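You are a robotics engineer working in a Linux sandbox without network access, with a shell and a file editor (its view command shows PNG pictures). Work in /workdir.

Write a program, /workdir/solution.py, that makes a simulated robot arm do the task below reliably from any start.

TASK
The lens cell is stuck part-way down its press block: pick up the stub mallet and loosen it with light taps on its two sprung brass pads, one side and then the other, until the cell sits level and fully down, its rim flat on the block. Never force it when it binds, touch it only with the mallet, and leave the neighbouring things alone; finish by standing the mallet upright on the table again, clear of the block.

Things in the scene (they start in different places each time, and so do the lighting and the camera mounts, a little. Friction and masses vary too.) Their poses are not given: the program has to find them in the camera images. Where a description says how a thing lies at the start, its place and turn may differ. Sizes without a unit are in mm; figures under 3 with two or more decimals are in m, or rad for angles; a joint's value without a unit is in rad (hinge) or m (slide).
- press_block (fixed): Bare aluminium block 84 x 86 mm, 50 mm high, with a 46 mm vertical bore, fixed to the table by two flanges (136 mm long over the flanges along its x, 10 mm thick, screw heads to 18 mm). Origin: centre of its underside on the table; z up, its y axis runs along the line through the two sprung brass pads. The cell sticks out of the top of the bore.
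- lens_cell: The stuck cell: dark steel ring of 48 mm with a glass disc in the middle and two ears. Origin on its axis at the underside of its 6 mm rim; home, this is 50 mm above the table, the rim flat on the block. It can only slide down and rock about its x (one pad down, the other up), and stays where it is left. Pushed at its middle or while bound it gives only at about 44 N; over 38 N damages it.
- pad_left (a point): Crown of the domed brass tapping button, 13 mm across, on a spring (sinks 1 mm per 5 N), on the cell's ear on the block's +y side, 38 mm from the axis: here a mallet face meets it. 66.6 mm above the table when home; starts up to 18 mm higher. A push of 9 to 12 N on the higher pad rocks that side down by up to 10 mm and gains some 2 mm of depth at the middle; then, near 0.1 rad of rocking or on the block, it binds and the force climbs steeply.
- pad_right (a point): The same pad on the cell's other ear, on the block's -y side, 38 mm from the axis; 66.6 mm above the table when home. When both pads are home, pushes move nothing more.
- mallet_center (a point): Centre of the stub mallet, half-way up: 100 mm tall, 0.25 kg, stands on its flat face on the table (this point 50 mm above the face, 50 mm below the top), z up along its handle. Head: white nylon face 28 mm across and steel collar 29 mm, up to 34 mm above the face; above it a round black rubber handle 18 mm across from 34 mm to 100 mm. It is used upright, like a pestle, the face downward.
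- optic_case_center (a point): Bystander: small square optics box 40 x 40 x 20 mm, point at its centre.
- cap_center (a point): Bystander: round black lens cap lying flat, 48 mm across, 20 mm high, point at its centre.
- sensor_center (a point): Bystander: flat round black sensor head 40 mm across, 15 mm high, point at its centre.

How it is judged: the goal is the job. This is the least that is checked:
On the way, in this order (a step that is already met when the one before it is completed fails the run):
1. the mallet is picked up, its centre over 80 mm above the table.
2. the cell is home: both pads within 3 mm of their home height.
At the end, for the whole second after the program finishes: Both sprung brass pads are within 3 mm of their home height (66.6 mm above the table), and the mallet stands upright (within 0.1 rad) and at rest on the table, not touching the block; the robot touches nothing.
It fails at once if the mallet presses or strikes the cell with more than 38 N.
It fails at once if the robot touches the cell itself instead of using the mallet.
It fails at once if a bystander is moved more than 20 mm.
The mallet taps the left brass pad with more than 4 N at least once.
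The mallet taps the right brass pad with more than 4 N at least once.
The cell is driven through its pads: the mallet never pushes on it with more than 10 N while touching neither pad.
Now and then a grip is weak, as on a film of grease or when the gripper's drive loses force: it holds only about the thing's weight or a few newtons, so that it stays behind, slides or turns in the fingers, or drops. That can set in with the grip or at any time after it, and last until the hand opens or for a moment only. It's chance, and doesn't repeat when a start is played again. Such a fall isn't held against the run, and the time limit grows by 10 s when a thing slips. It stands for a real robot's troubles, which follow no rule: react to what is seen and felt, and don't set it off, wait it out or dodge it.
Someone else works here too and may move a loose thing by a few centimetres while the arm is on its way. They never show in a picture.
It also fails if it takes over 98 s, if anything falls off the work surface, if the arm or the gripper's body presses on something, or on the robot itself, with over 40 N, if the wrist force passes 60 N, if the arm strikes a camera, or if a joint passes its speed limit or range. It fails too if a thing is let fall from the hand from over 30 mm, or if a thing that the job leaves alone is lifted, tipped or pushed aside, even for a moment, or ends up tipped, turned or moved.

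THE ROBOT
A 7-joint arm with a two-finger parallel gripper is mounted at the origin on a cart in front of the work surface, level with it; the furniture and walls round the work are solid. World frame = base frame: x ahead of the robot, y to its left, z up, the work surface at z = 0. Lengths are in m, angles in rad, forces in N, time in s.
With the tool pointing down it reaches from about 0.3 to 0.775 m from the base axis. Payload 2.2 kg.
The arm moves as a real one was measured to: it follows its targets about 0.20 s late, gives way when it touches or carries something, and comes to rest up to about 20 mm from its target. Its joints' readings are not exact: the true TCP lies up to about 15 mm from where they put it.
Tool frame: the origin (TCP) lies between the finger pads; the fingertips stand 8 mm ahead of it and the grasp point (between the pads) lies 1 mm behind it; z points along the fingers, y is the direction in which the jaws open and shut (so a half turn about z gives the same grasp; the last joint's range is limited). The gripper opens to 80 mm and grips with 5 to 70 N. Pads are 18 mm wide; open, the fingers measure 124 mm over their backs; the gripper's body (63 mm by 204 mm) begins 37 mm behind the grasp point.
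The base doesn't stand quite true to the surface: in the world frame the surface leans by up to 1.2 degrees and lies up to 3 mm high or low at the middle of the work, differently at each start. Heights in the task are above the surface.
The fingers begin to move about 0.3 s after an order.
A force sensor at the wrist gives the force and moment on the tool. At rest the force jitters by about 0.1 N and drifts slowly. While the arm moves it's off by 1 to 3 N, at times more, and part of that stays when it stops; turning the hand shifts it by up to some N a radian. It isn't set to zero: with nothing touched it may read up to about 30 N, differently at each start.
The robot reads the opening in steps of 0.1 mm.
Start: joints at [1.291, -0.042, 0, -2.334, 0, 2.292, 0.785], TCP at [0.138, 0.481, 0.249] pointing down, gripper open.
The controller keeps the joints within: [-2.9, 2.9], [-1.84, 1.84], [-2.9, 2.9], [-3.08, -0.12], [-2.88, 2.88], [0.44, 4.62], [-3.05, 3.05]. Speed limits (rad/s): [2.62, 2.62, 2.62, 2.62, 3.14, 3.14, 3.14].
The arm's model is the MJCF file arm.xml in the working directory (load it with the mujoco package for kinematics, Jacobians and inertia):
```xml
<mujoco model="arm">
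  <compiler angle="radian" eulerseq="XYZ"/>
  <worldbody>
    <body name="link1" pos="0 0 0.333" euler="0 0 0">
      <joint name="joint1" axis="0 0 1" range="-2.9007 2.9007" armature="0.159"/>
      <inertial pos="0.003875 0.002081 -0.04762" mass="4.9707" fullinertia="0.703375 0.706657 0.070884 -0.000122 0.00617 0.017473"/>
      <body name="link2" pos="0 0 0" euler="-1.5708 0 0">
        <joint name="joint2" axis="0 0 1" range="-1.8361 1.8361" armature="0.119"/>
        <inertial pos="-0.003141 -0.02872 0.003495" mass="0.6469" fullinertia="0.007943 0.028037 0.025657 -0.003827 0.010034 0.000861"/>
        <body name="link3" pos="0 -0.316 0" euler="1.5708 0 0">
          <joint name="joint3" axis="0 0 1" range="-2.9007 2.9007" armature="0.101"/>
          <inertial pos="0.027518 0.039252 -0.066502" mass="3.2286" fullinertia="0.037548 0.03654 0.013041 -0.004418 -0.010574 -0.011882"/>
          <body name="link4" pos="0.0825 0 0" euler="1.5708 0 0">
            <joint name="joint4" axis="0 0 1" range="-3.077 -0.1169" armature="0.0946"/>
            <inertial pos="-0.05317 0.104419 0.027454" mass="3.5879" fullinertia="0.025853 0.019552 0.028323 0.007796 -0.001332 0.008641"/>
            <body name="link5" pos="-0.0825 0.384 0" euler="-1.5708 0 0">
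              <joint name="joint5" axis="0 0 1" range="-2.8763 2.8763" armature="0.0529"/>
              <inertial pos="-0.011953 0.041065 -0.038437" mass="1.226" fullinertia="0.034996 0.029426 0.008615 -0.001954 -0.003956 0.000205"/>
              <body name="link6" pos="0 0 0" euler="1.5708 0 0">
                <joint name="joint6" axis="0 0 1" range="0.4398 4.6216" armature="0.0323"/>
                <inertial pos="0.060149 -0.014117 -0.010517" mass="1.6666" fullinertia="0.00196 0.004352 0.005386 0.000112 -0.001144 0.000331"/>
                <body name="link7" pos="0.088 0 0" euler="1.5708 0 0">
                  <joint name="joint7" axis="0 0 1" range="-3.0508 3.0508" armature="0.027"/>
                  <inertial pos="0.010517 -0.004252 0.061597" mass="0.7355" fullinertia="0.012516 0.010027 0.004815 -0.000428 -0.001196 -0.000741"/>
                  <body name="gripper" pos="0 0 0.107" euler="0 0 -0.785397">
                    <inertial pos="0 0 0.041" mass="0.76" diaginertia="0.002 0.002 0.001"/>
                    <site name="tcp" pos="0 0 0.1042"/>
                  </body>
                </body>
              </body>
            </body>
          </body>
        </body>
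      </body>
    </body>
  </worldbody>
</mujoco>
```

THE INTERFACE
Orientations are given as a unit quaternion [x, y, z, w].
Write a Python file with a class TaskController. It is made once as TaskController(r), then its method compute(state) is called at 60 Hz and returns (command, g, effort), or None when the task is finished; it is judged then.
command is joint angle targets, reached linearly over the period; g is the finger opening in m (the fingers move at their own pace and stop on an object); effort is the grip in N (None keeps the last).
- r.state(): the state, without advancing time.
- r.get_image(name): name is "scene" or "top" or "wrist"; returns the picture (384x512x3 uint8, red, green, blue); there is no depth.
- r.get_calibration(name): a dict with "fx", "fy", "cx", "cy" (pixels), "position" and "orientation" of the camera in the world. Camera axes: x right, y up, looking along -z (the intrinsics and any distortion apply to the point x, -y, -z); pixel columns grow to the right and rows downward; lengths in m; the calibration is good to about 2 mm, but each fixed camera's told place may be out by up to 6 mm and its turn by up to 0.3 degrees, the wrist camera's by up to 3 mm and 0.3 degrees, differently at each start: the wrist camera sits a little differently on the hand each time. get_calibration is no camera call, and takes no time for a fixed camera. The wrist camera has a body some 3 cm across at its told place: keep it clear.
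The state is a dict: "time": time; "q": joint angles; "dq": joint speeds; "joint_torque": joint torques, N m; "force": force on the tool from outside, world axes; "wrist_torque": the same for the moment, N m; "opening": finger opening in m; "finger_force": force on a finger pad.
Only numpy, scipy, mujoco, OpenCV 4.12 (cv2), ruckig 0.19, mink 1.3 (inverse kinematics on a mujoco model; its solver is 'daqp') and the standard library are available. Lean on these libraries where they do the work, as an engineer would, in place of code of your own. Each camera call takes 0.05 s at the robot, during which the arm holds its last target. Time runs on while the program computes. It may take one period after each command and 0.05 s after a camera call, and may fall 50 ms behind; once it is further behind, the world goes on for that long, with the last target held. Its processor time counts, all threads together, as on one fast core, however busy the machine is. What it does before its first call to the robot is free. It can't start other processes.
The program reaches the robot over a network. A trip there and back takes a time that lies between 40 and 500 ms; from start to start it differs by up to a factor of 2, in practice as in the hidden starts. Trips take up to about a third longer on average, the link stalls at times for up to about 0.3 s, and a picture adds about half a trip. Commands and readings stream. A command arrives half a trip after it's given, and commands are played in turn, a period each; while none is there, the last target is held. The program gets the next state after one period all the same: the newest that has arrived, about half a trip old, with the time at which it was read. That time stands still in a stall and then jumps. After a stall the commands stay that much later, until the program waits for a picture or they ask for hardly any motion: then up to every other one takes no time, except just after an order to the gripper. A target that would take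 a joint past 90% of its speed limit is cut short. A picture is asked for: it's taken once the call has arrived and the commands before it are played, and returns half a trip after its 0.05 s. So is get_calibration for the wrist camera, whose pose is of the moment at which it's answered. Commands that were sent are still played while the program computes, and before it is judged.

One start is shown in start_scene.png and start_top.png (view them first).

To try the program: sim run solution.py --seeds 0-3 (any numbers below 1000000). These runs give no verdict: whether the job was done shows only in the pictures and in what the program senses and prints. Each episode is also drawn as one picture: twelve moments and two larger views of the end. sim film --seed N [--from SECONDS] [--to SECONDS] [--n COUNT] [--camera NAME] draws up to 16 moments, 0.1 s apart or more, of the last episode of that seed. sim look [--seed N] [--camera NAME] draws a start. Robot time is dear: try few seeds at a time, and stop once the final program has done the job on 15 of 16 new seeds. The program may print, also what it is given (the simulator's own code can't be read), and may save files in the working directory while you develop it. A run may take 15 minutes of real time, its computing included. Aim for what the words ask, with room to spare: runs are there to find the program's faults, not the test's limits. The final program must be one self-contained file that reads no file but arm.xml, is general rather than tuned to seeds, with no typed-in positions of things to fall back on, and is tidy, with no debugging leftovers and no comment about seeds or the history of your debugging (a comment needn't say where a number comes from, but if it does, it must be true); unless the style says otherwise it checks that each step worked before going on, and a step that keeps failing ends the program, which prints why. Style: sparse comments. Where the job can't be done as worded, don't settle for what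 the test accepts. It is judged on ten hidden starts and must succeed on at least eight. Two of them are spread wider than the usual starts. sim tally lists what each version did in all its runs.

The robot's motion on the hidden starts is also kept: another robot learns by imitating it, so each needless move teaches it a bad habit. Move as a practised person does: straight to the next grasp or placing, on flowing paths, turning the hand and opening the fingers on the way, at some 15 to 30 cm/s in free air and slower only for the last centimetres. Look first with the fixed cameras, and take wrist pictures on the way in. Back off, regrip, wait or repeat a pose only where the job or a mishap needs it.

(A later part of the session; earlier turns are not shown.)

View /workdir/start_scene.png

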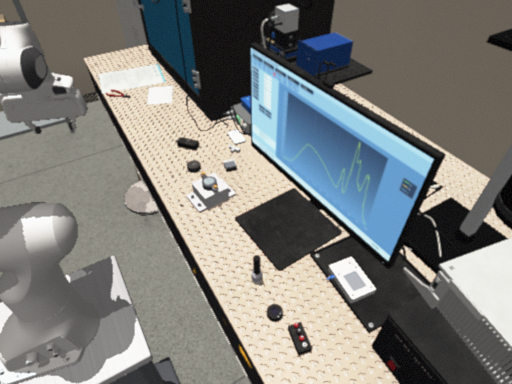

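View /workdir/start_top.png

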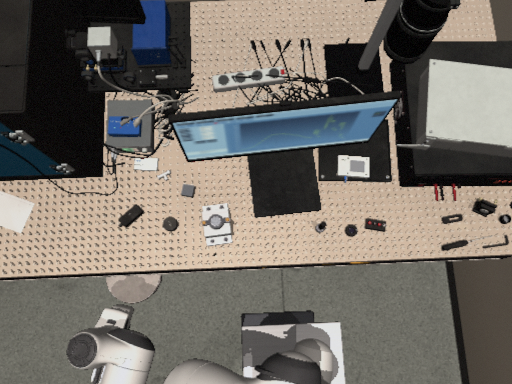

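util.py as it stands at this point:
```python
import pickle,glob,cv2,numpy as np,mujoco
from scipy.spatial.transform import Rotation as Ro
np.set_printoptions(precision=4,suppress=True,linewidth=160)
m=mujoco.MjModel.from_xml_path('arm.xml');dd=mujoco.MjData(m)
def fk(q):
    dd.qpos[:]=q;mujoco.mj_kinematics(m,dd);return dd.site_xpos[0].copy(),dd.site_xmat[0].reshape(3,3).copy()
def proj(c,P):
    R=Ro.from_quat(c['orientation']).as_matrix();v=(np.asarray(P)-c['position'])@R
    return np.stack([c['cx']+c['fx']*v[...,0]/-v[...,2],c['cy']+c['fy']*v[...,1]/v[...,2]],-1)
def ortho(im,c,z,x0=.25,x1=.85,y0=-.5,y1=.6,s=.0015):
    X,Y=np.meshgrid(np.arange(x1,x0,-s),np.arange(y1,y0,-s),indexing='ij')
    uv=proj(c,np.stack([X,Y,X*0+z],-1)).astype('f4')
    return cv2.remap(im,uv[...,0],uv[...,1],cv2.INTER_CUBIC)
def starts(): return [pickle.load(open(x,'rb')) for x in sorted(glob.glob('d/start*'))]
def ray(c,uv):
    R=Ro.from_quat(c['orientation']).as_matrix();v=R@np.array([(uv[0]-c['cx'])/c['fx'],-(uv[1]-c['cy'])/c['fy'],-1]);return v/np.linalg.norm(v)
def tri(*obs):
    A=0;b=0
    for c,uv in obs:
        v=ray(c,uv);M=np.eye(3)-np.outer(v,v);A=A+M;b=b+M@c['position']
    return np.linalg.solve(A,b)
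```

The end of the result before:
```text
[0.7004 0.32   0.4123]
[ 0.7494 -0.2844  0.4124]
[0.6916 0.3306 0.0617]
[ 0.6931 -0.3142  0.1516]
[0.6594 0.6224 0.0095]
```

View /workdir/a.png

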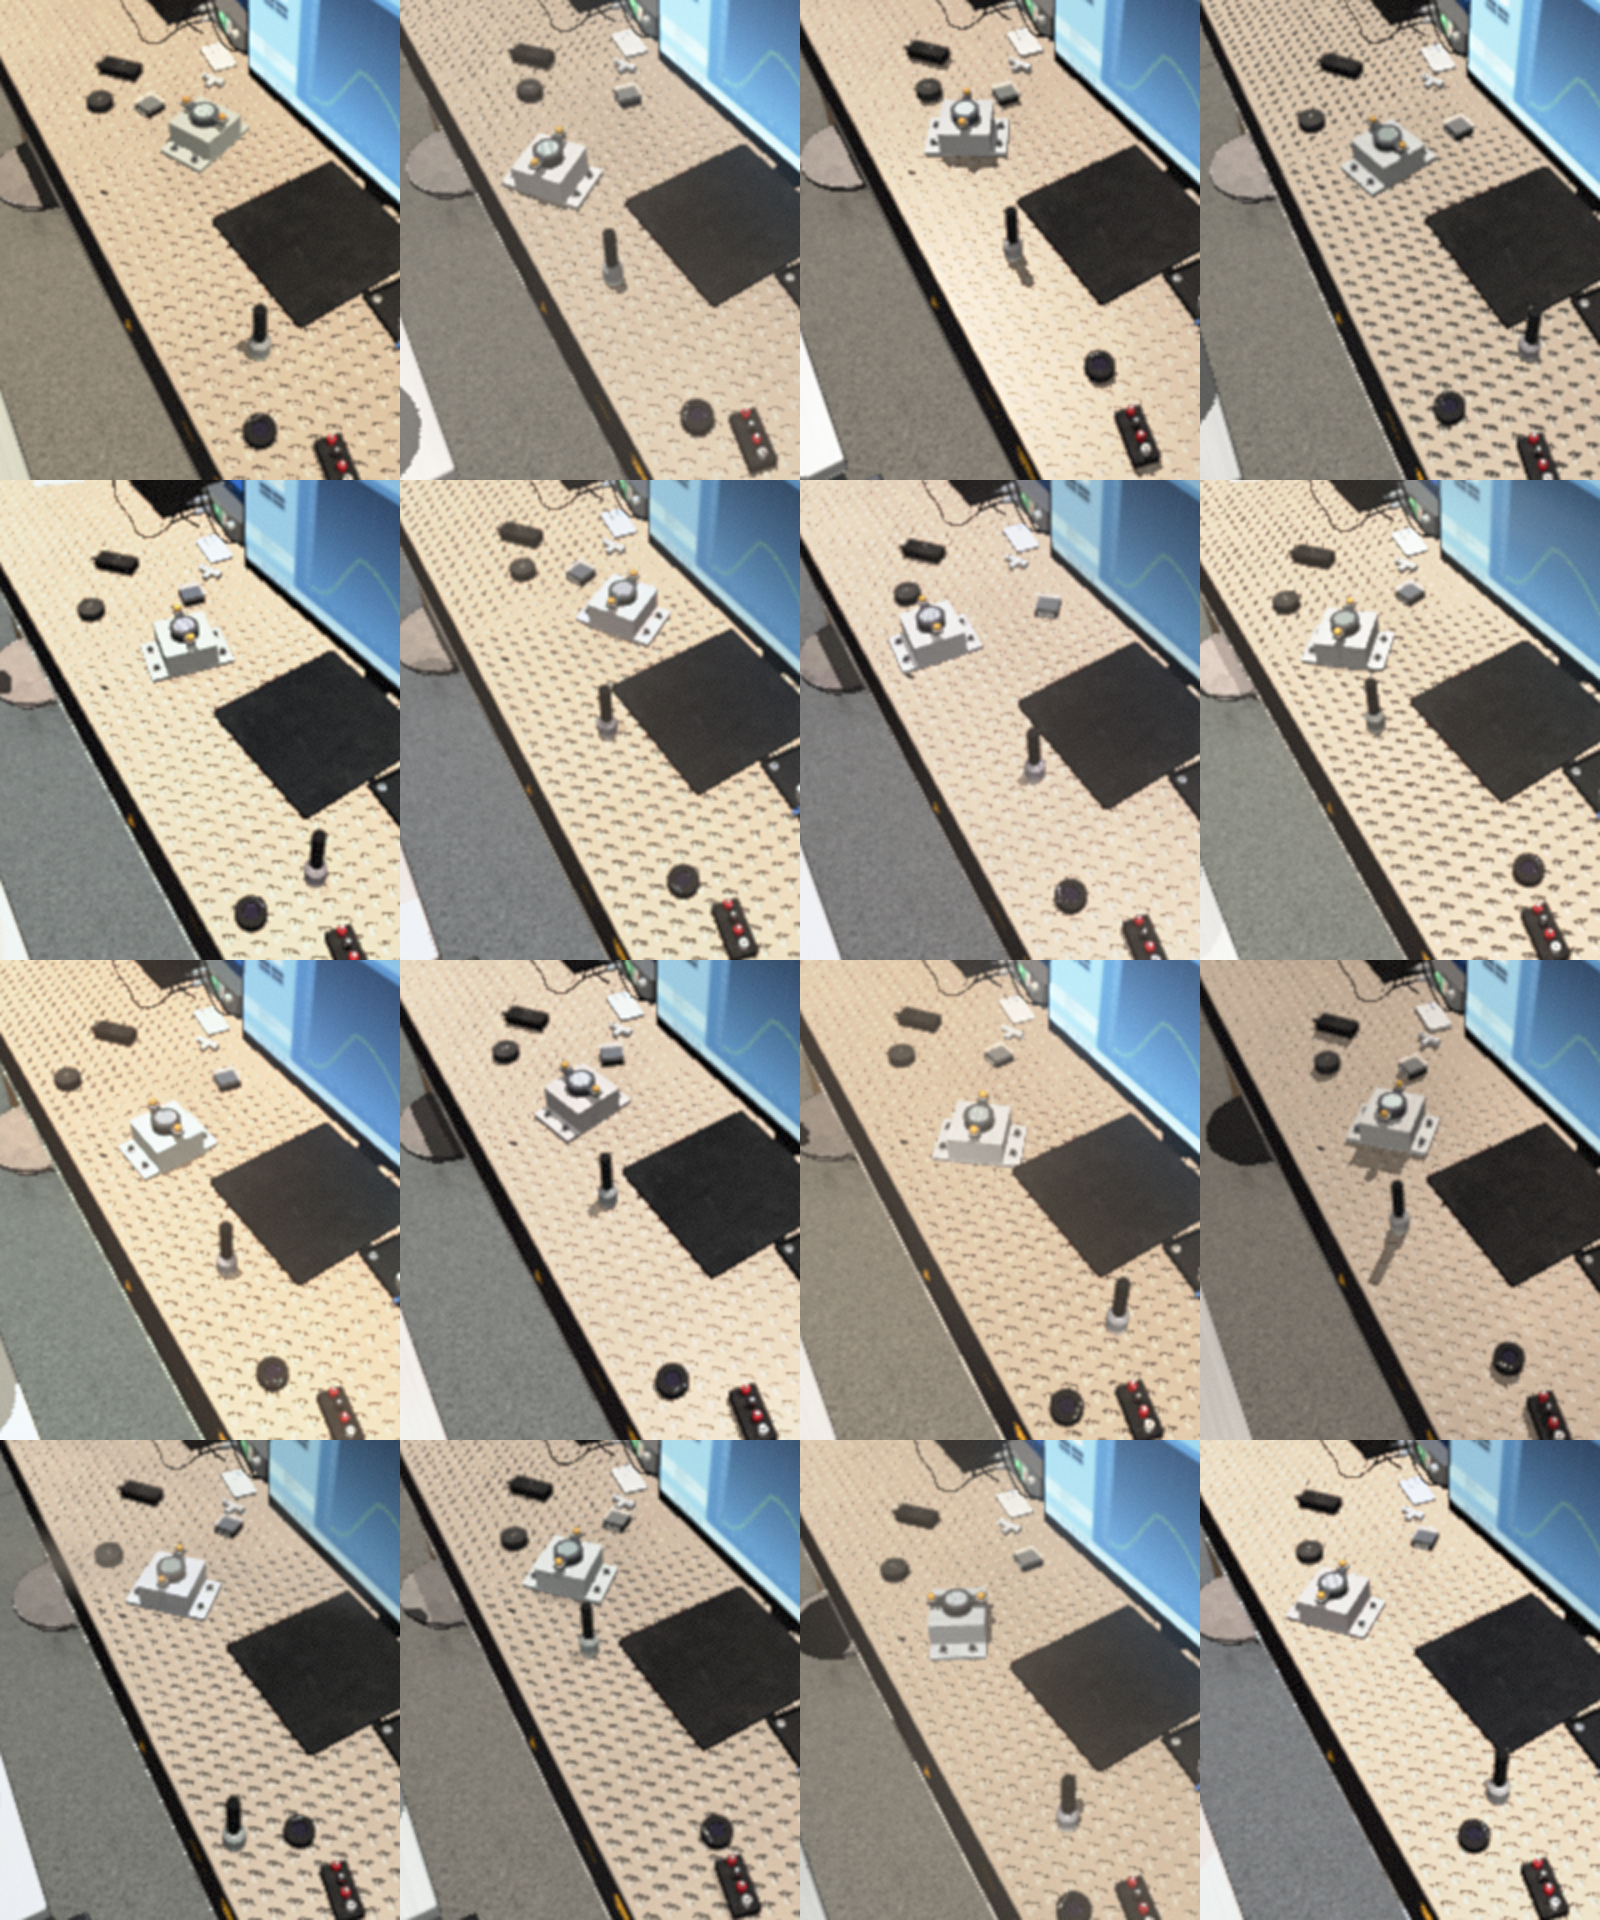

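```bash
cd /workdir; python -c "
from util import *
S=starts()
P=[(159,131),(196,204),(162,168),(181,168),(181,155),(182,125),(155,196),(167,182)]
ims=[]
for d,(u,v) in zip(S,P):
    c=d['top_c'];p=np.array([.85-v*.002,.6-u*.002,0]);p=p+(c['position']-p)*.07/1.53
    ims.append(ortho(d['top'],c,.07,p[0]-.1,p[0]+.1,p[1]-.1,p[1]+.1,.0005)[:400,:400]);print(p)
cv2.imwrite('a.png',np.vstack([np.hstack(ims[i:i+4]) for i in range(0,8,4)])[...,::-1])
"
cat > probe1.py <<'E'
import numpy as np, pickle, time, mujoco
from scipy.spatial.transform import Rotation as Ro
m=mujoco.MjModel.from_xml_path('arm.xml');d=mujoco.MjData(m)
def fk(q):
    d.qpos[:]=q;mujoco.mj_kinematics(m,d);mujoco.mj_comPos(m,d);J=np.zeros((6,7));mujoco.mj_jacSite(m,d,J[:3],J[3:],0)
    return d.site_xpos[0].copy(),d.site_xmat[0].reshape(3,3).copy(),J
def ik(q,p,yaw):
    R=Ro.from_euler('xz',[np.pi,yaw]).as_matrix()
    for i in range(3):
        a,B,J=fk(q);e=np.r_[p-a,Ro.from_matrix(R@B.T).as_rotvec()];Ji=np.linalg.pinv(J)
        n=np.zeros(7);n[2]=-q[2]
        q=q+Ji@e+(n-Ji@J@n)
    return q
class TaskController:
    def __init__(s,r):
        s.r=r;s.st=r.state();s.q=np.array([1.291,-.042,0,-2.334,0,2.292,.785]);s.x=np.r_[fk(s.q)[0],1.291];s.g=.08;s.log=[];s.pics=[];s.gen=s.run()
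    def move(s,x,T,w=.8):
        x0=s.x.copy();n=int(T*60)
        for i in range(1,n+1):
            u=i/n;s.x=x0+(np.array(x)-x0)*(3*u*u-2*u**3);s.q=ik(s.q,s.x[:3],s.x[3]);yield
        for i in range(int(w*60)): yield
    def pic(s):
        im=s.r.get_image('wrist');st=s.r.state();s.pics.append((im,s.r.get_calibration('wrist'),st))
    def run(s):
        pi=np.pi
        yield from s.move([.5,.27,.2,pi],2.6);s.pic()
        yield from s.move([.455,.01,.19,pi],1.6);s.pic()
        yield from s.move([.455,.01,.14,pi],.8);s.pic()
        yield from s.move([.5,.27,.17,pi],1.6);s.pic()
        yield from s.move([.5,.27,.14,pi],2);s.pic()
        yield from s.move([.5,.27,.17,pi],.5)
        yield from s.move([.5,.2,.17,pi],.7);s.pic()
        yield from s.move([.5,.27,.17,pi],2.5)
        yield from s.move([.56,.27,.17,pi],.7);s.pic()
        yield from s.move([.5,.27,.22,pi],2.5)
        q0=s.q.copy()
        for i in range(300):
            t=i/60;s.q=q0+np.array([.04,.04,.04,.04,.12,.12,.15])*np.sin(t*np.array([2,3,4,5,3.5,2.5,4.5]))*np.sin(pi*t/5);yield
        pickle.dump((s.log,s.pics),open('d/p1_%d.pkl'%int(time.time()*1000),'wb'))
    def compute(s,st):
        s.st=st
        try: next(s.gen)
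        except StopIteration: return None
        s.log.append((st,s.q.copy()))
        return s.q,s.g,40
E
sim run probe1.py --seeds 2; python -c "
from util import *
L,P=pickle.load(open(sorted(glob.glob('d/p1*'))[-1],'rb'))
ims=[p[0] for p in P]+[P[0][0]*0]*2
cv2.imwrite('b.png',np.vstack([np.hstack(ims[i:i+3]) for i in range(0,9,3)])[...,::-1])
"; python -c "import matplotlib"
```

View /workdir/a.png

View /workdir/b.png

```text
[0.5738 0.2744 0.0699]
[0.4333 0.2034 0.07  ]
[0.5011 0.2672 0.0709]
[0.5007 0.2315 0.0704]
[0.5258 0.231  0.0709]
[0.585  0.2305 0.0698]
[0.4489 0.2807 0.0713]
[0.4747 0.2583 0.0695]
seed 2: ran (31.73 s)
  peaks (forces smoothed over 0.04 s; joint_speed as a share of its limit): {'wrist_N': 1.04, 'joint_speed': 0.49}; upsets: ['mallet was moved 19 mm at 4.8 s']
seed 2 drawn, picture: /workdir/pics/film_19_2.png
1 run
Traceback (most recent call last):
  File "<string>", line 1, in <module>
    import matplotlib
ModuleNotFoundError: No module named 'matplotlib'
```

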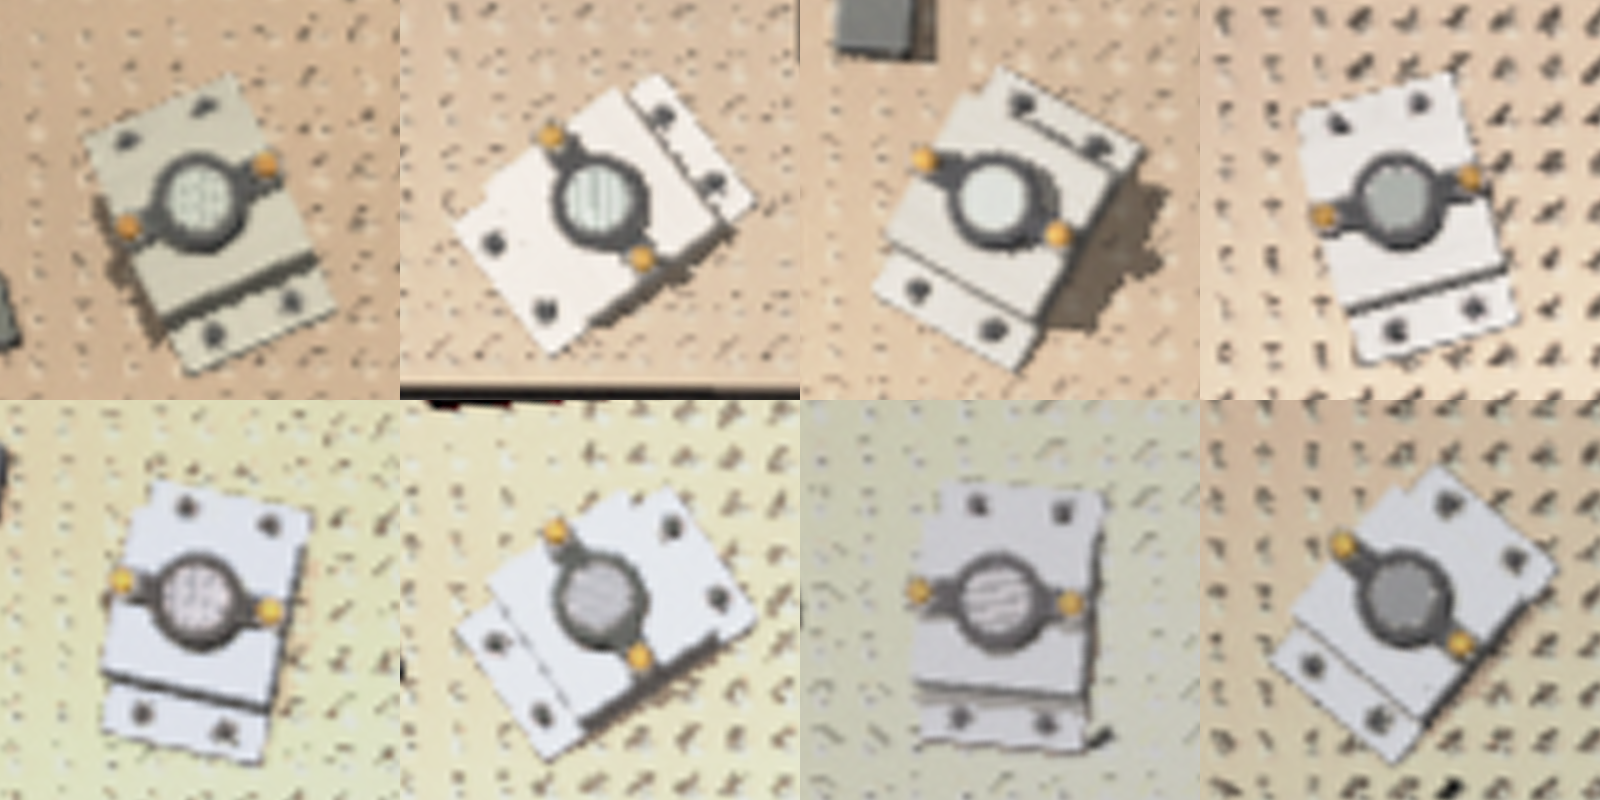

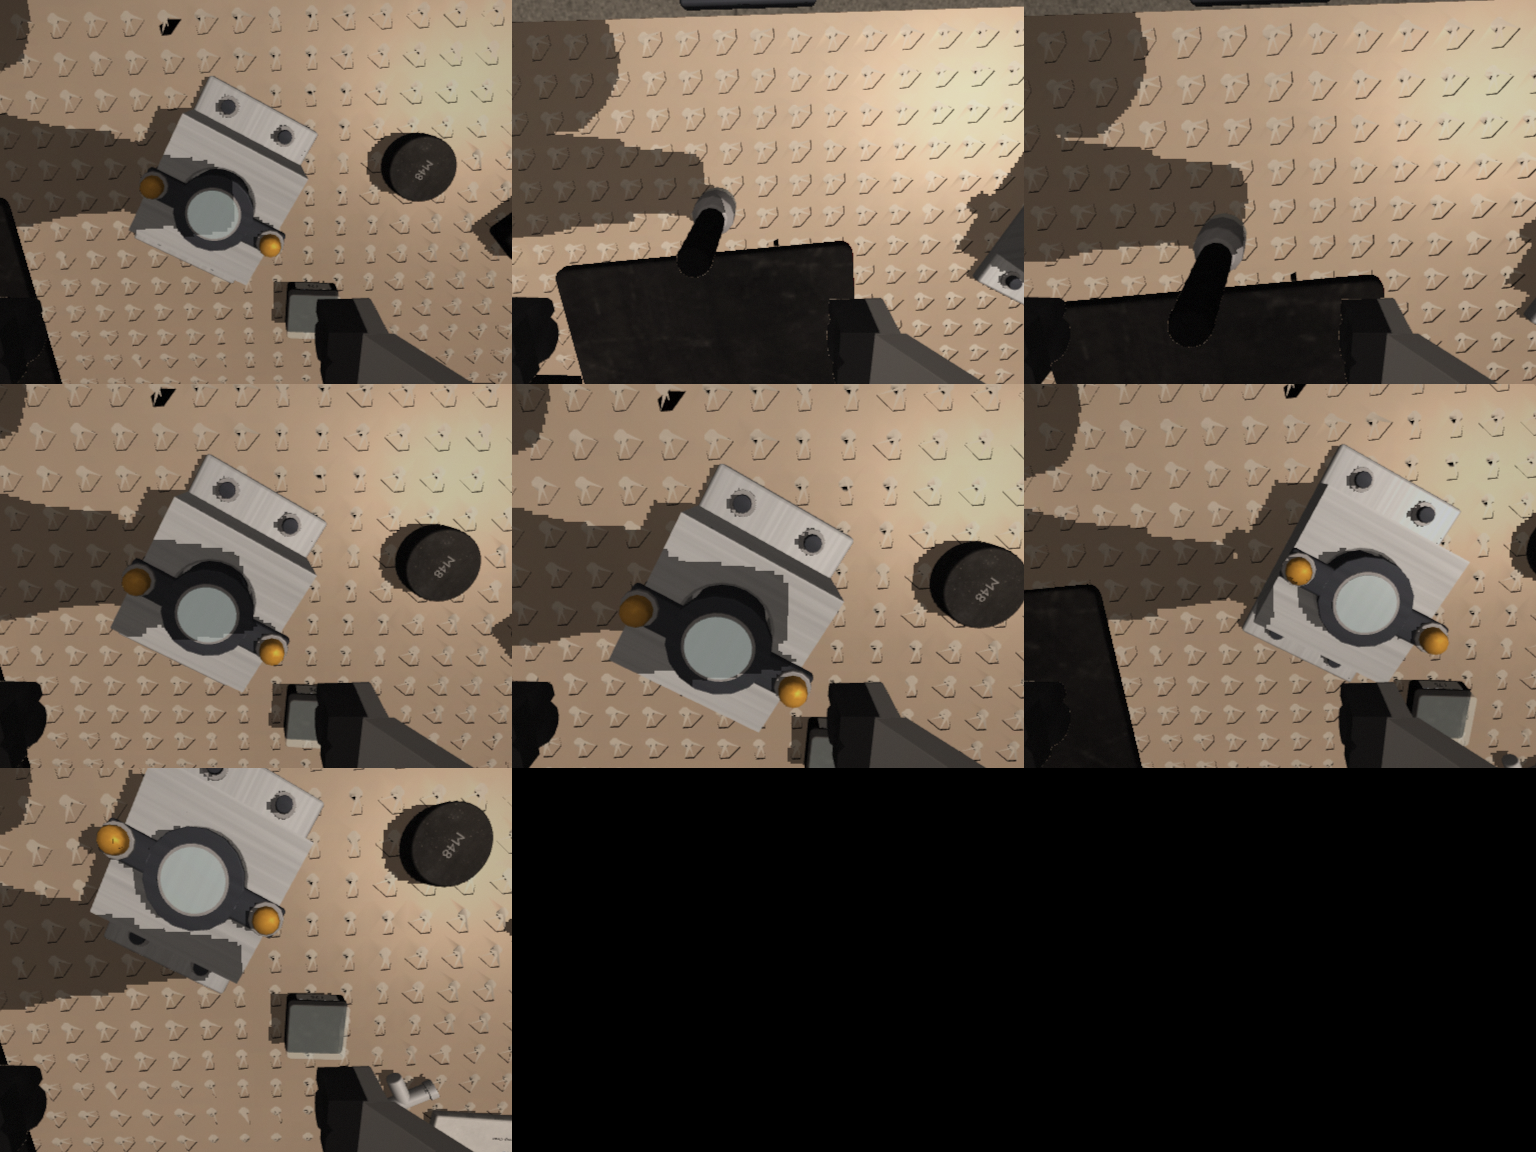

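```bash
cd /workdir; cat >> util.py <<'E'
def jac(q):
    dd.qpos[:]=q;mujoco.mj_kinematics(m,dd);mujoco.mj_comPos(m,dd);J=np.zeros((6,7));mujoco.mj_jacSite(m,dd,J[:3],J[3:],0);return J
def plot(panels,fn='a.png',W=1600,H=200):
    cols=[(0,0,220),(0,150,0),(220,0,0),(0,0,0),(200,0,200),(0,160,200),(150,150,0)];out=[]
    t0=min(p[1][0] for p in panels);t1=max(p[1][-1] for p in panels)
    for name,t,Y in panels:
        Y=np.asarray(Y,float).reshape(len(t),-1);im=np.full((H,W,3),255,'u1');lo,hi=np.nanmin(Y),np.nanmax(Y)+1e-9
        for k in range(int(np.ceil(t0)),int(t1)+1):
            x=int(60+(k-t0)/(t1-t0)*(W-70));cv2.line(im,(x,0),(x,H),(225,)*3);cv2.putText(im,str(k),(x,H-3),0,.35,(0,0,0))
        st=10**np.floor(np.log10((hi-lo)/2));st*=[s for s in (1,2,5,10) if (hi-lo)/st/s<9][0]
        for v in np.arange(np.ceil(lo/st),hi/st)*st:
            y=int(H-12-(v-lo)/(hi-lo)*(H-22));cv2.line(im,(60,y),(W,y),(215,)*3);cv2.putText(im,'%.4g'%v,(2,y+4),0,.4,(0,0,0))
        for j in range(Y.shape[1]):
            cv2.polylines(im,[np.c_[60+(np.asarray(t)-t0)/(t1-t0)*(W-70),H-12-(Y[:,j]-lo)/(hi-lo)*(H-22)].astype('i4')],False,cols[j%7],1,cv2.LINE_AA)
        cv2.putText(im,name,(70,14),0,.5,(0,0,0));im[-1]=0;out.append(im)
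    cv2.imwrite(fn,np.vstack(out))
E
cat > id1.py <<'E'
from util import *
L,P=pickle.load(open(sorted(glob.glob('d/p1*'))[-1],'rb'))
g=lambda k:np.array([l[0][k] for l in L]);t=g('time');q=g('q');dq=g('dq');tau=g('joint_torque');F=g('force');u=np.array([l[1] for l in L])
print(np.diff(t)[:60],np.diff(t)[195:230])
p=np.array([fk(x)[0] for x in q]);pu=np.array([fk(x)[0] for x in u])
G=[]
for a,b in zip(q,dq):
    dd.qpos[:]=a;dd.qvel[:]=b;mujoco.mj_forward(m,dd);G.append(dd.qfrc_bias.copy())
T=tau-np.array(G)
plot([('pu',t,pu),('err',t,(p-pu).clip(-.03,.03)*1e3),('u-q 1-4',t,(u-q)[:,:4].clip(-.05,.05)),('u-q 5-7',t,(u-q)[:,4:].clip(-.1,.1)),('dq',t,dq.clip(-.3,.3)),('tau',t,T),('F',t,F-F[0])])
E
python id1.py
```

View /workdir/a.png

```text
[0.     0.     0.0167 0.0166 0.0167 0.0167 0.0166 0.0084 0.025  0.0166 0.0167 0.0167 0.0166 0.0167 0.0167 0.0166 0.0167 0.0167 0.0166 0.0167 0.0167 0.0166
 0.0167 0.0167 0.0166 0.0167 0.0167 0.0166 0.0167 0.0167 0.0166 0.0167 0.0167 0.0166 0.0167 0.0167 0.0166 0.0084 0.025  0.0166 0.0167 0.0167 0.0166 0.0167
 0.0167 0.0166 0.0084 0.025  0.0083 0.025  0.0167 0.0166 0.0167 0.0167 0.0166 0.0167 0.0167 0.0166 0.0084 0.025 ] [0.0166 0.0167 0.0167 0.0166 0.0167 0.0167 0.0166 0.0084 0.025  0.2583 0.0167 0.0166 0.0167 0.0083 0.025  0.0167 0.0167 0.0166 0.0167 0.0167 0.0083 0.0167
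 0.025  0.0083 0.025  0.0167 0.0166 0.0167 0.0167 0.0166 0.0167 0.0167 0.0166 0.0167 0.0167]
```

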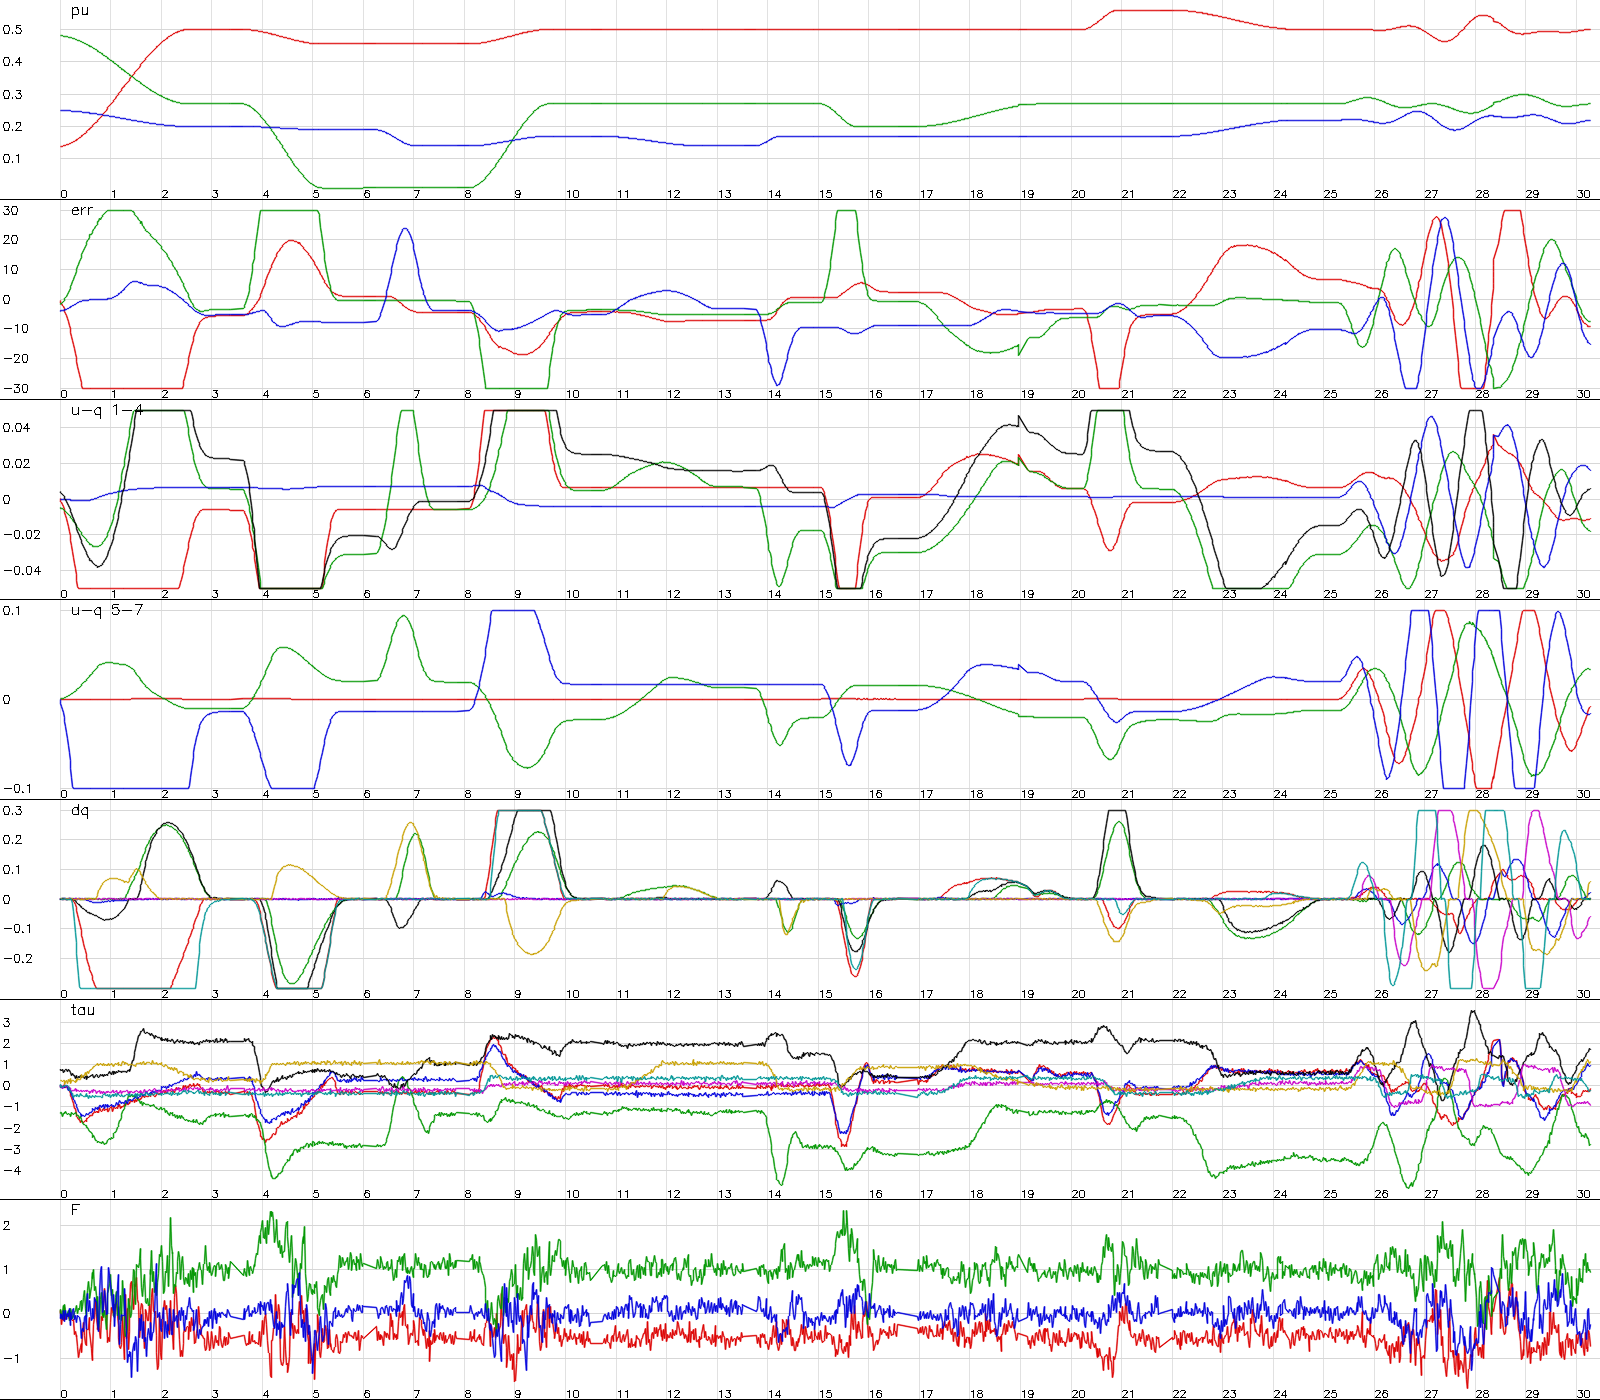

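```bash
cd /workdir; cat >> id1.py <<'E'
from scipy.signal import savgol_filter
Js=np.array([jac(x) for x in q]);N=len(t)
ok=np.ones(N,bool);ok[:20]=0
for i in np.where(np.abs(np.diff(t)-1/60)>.012)[0]: ok[max(0,i-10):i+25]=0
ok&=~((t>18.8)&(t<20))&(t<28)
for dl in [4,5,6,7,8,9,10]:
    e=np.roll(u,dl,0)-q
    A=np.zeros((N,7,7*3+4+1))
    for j in range(7):A[:,j,j]=e[:,j];A[:,j,7+j]=-dq[:,j];A[:,j,14+j]=1
    for k,(s,v) in enumerate([(slice(0,3),e),(slice(3,6),e),(slice(0,3),-dq),(slice(3,6),-dq)]):
        A[:,:,21+k]=np.einsum('nij,nik,nk->nj',Js[:,s],Js[:,s],v)
    A[:,:,25]=Js[:,2]
    x,res,*_=np.linalg.lstsq(A[ok].reshape(-1,26),T[ok].ravel());print(dl,np.sqrt(res/ok.sum()/7),x[:7],x[7:14],'\n   ',x[14:21],x[21:])
acc=savgol_filter(dq,9,2,deriv=1,delta=1/60,axis=0);Mi=[]
for a,b in zip(q,acc):
    dd.qpos[:]=a;mujoco.mj_forward(m,dd);r=np.zeros(7);mujoco.mj_mulM(m,dd,r,b);Mi.append(r)
Fr=T-np.array(Mi)
for j in range(7):
    k=ok&(abs(dq[:,j])>.015);A=np.c_[np.sign(dq[k,j]),dq[k,j],np.ones(k.sum())];x,res,*_=np.linalg.lstsq(A,Fr[k,j]);print(j,x,np.sqrt(res/k.sum()))
E
python id1.py | tail -22
```

```text
 0.025  0.0083 0.025  0.0167 0.0166 0.0167 0.0167 0.0166 0.0167 0.0167 0.0166 0.0167 0.0167]
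4 [0.2542] [34.793  36.6071 43.0398 15.137  10.0706 26.6366  8.3095] [ 7.7356  7.3204  9.0639  4.2029 -0.7356  4.6596  1.7432] 
    [-0.1794  0.3914 -0.0953 -0.4721  0.0026  0.0266  0.0249] [153.2881   2.7185  19.2859   0.235    2.8777]
5 [0.2282] [38.4073 38.5166 45.805  16.52   14.5233 27.7978  9.9134] [7.926  7.7481 9.7205 4.5868 0.3128 4.6922 1.9595] 
    [-0.2063  0.5065 -0.1209 -0.5584 -0.0029 -0.0032  0.0154] [177.3762   3.4476  21.6279   0.3734   2.8376]
6 [0.2005] [42.0754 40.3926 48.0183 17.7749 20.3563 28.7382 11.6391] [ 7.9941  8.1398 10.0584  4.905   1.5832  4.6019  2.1485] 
    [-0.237   0.606  -0.1502 -0.6359 -0.0096 -0.0336  0.0051] [205.5263   4.2811  23.9765   0.5103   2.736 ]
7 [0.1731] [45.6851 42.2113 49.4571 18.7888 26.9748 29.3839 13.2901] [ 7.9146  8.4865 10.0118  5.1243  2.8694  4.3728  2.2682] 
    [-0.2711  0.6858 -0.1825 -0.7012 -0.0173 -0.0638 -0.0052] [237.2536   5.2434  26.0521   0.6434   2.5693]
8 [0.1513] [49.1379 43.9706 49.921  19.4662 32.6485 29.6583 14.5782] [7.6745 8.7787 9.5271 5.2162 3.7554 3.9948 2.2735] 
    [-0.307   0.7481 -0.2162 -0.7545 -0.0257 -0.0938 -0.014 ] [270.906    6.3649  27.4198   0.769    2.3541]
9 [0.1435] [52.3518 45.6933 49.2724 19.7681 35.1132 29.5037 15.2081] [7.2732 9.0018 8.5759 5.1635 3.8319 3.4705 2.1366] 
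    [-0.3419  0.805  -0.2479 -0.8021 -0.0336 -0.1242 -0.02  ] [303.2697   7.6579  27.5344   0.8793   2.137 ]
10 [0.1561] [55.2363 47.4059 47.4988 19.7408 33.404  28.9118 15.0108] [6.7182 9.1266 7.1779 4.9653 3.0814 2.8221 1.8663] 
    [-0.3714  0.8775 -0.2731 -0.8561 -0.04   -0.1558 -0.0223] [329.7539   9.0894  25.8914   0.9601   1.9929]
0 [ 0.8102  0.0534 -0.0816] [0.1365]
1 [ 1.178  -0.2183 -2.2962] [0.2055]
2 [ 0.7646  0.2335 -0.0469] [0.0687]
3 [0.7936 0.1545 1.3004] [0.1036]
4 [ 0.8397  0.0048 -0.0131] [0.0506]
5 [ 0.6035 -0.0516  0.4515] [0.057]
6 [ 0.3597  0.0402 -0.0032] [0.0549]
```

```bash
cd /workdir; cat >> id1.py <<'E'
print('----')
from scipy.signal import lfilter
from scipy.optimize import minimize
def f(z,pr=False):
    dl,tc,tf=z;a=np.exp(-1/60/abs(tc));uf=lfilter([1-a],[1,-a],u-u[0],axis=0)+u[0]
    e=np.array([np.interp(np.arange(N)-dl,np.arange(N),uf[:,j]) for j in range(7)]).T-q
    A=np.zeros((N,7,14+4+1+7))
    for j in range(7):A[:,j,j]=e[:,j];A[:,j,7+j]=-dq[:,j];A[:,j,19+j]=1
    for k,(s,v) in enumerate([(slice(0,3),e),(slice(3,6),e),(slice(0,3),-dq),(slice(3,6),-dq)]):
        A[:,:,14+k]=np.einsum('nij,nik,nk->nj',Js[:,s],Js[:,s],v)
    A[:,:,18]=Js[:,2]
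    a=np.exp(-1/60/abs(tf));A=lfilter([1-a],[1,-a],A,axis=0)
    x,res,*_=np.linalg.lstsq(A[ok].reshape(-1,26),T[ok].ravel())
    if pr:print(z,np.sqrt(res/ok.sum()/7),x[:7],x[7:14],x[14:],(A@x-T)[ok].std(0),sep='\n')
    return res[0]
r=minimize(f,[6,.05,.01],method='Nelder-Mead');f(r.x,1)
E
python id1.py | sed -n '/----/,$p'
```

```text
----
[6.8282 0.0398 0.0256]
[0.1388]
[51.1917 46.532  50.0137 19.8088 37.0837 29.8212 15.1208]
[7.3264 9.4909 9.4106 5.1829 4.2032 3.688  2.1685]
[298.1013   7.3501  28.3396   0.8779   2.2874  -0.3364   0.8748  -0.2437  -0.8395  -0.0351  -0.1268  -0.0193]
[0.1574 0.0912 0.1564 0.1615 0.1012 0.1845 0.0835]
```

```bash
cd /workdir; cat >> id1.py <<'E'
print('====')
def f(z,pr=False):
    dl,tc,tf=z;a=np.exp(-1/60/abs(tc));uf=lfilter([1-a],[1,-a],u-u[0],axis=0)+u[0]
    e=np.array([np.interp(np.arange(N)-dl,np.arange(N),uf[:,j]) for j in range(7)]).T-q
    A=np.zeros((N,7,14+12+1+7))
    for j in range(7):A[:,j,j]=e[:,j];A[:,j,7+j]=-dq[:,j];A[:,j,27+j]=np.tanh(dq[:,j]/.01)
    for k in range(6):
        s=slice(k,k+1)
        A[:,:,14+k]=np.einsum('nij,nik,nk->nj',Js[:,s],Js[:,s],e)
        A[:,:,20+k]=np.einsum('nij,nik,nk->nj',Js[:,s],Js[:,s],-dq)
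    A[:,:,26]=Js[:,2]
    a=np.exp(-1/60/abs(tf));A=lfilter([1-a],[1,-a],A,axis=0)
    x,res,*_=np.linalg.lstsq(A[ok].reshape(-1,34),T[ok].ravel())
    if pr:
        print(z,np.sqrt(res/ok.sum()/7),x[:7],x[7:14],x[14:20],x[20:26],x[26:],(A@x-T)[ok].std(0),sep='\n')
        plot([(str(j),t,np.c_[T[:,j],np.where(ok,(A@x)[:,j],T[:,j])]) for j in range(7)])
    return res[0]
r=minimize(f,[6,.05,.01],method='Nelder-Mead');f(r.x,1)
E
python id1.py | sed -n '/====/,$p'
```

View /workdir/a.png

```text
====
[3.7642 0.1101 0.0197]
[0.172]
[49.4669 48.0686 34.0318 22.9539 32.0931 27.2573  9.7385]
[5.9634 9.2076 9.2644 5.2917 2.3817 2.202  1.2075]
[253.754  191.8116 315.8729   9.463    7.3173  10.2813]
[20.4487 11.1035 16.9314  2.3949  1.7862  1.2231]
[ 0.4809  0.1561 -0.1064  0.453   0.1974  0.1904 -0.0066  0.0985]
[0.1795 0.1248 0.2174 0.1248 0.0967 0.1125 0.0869]
```

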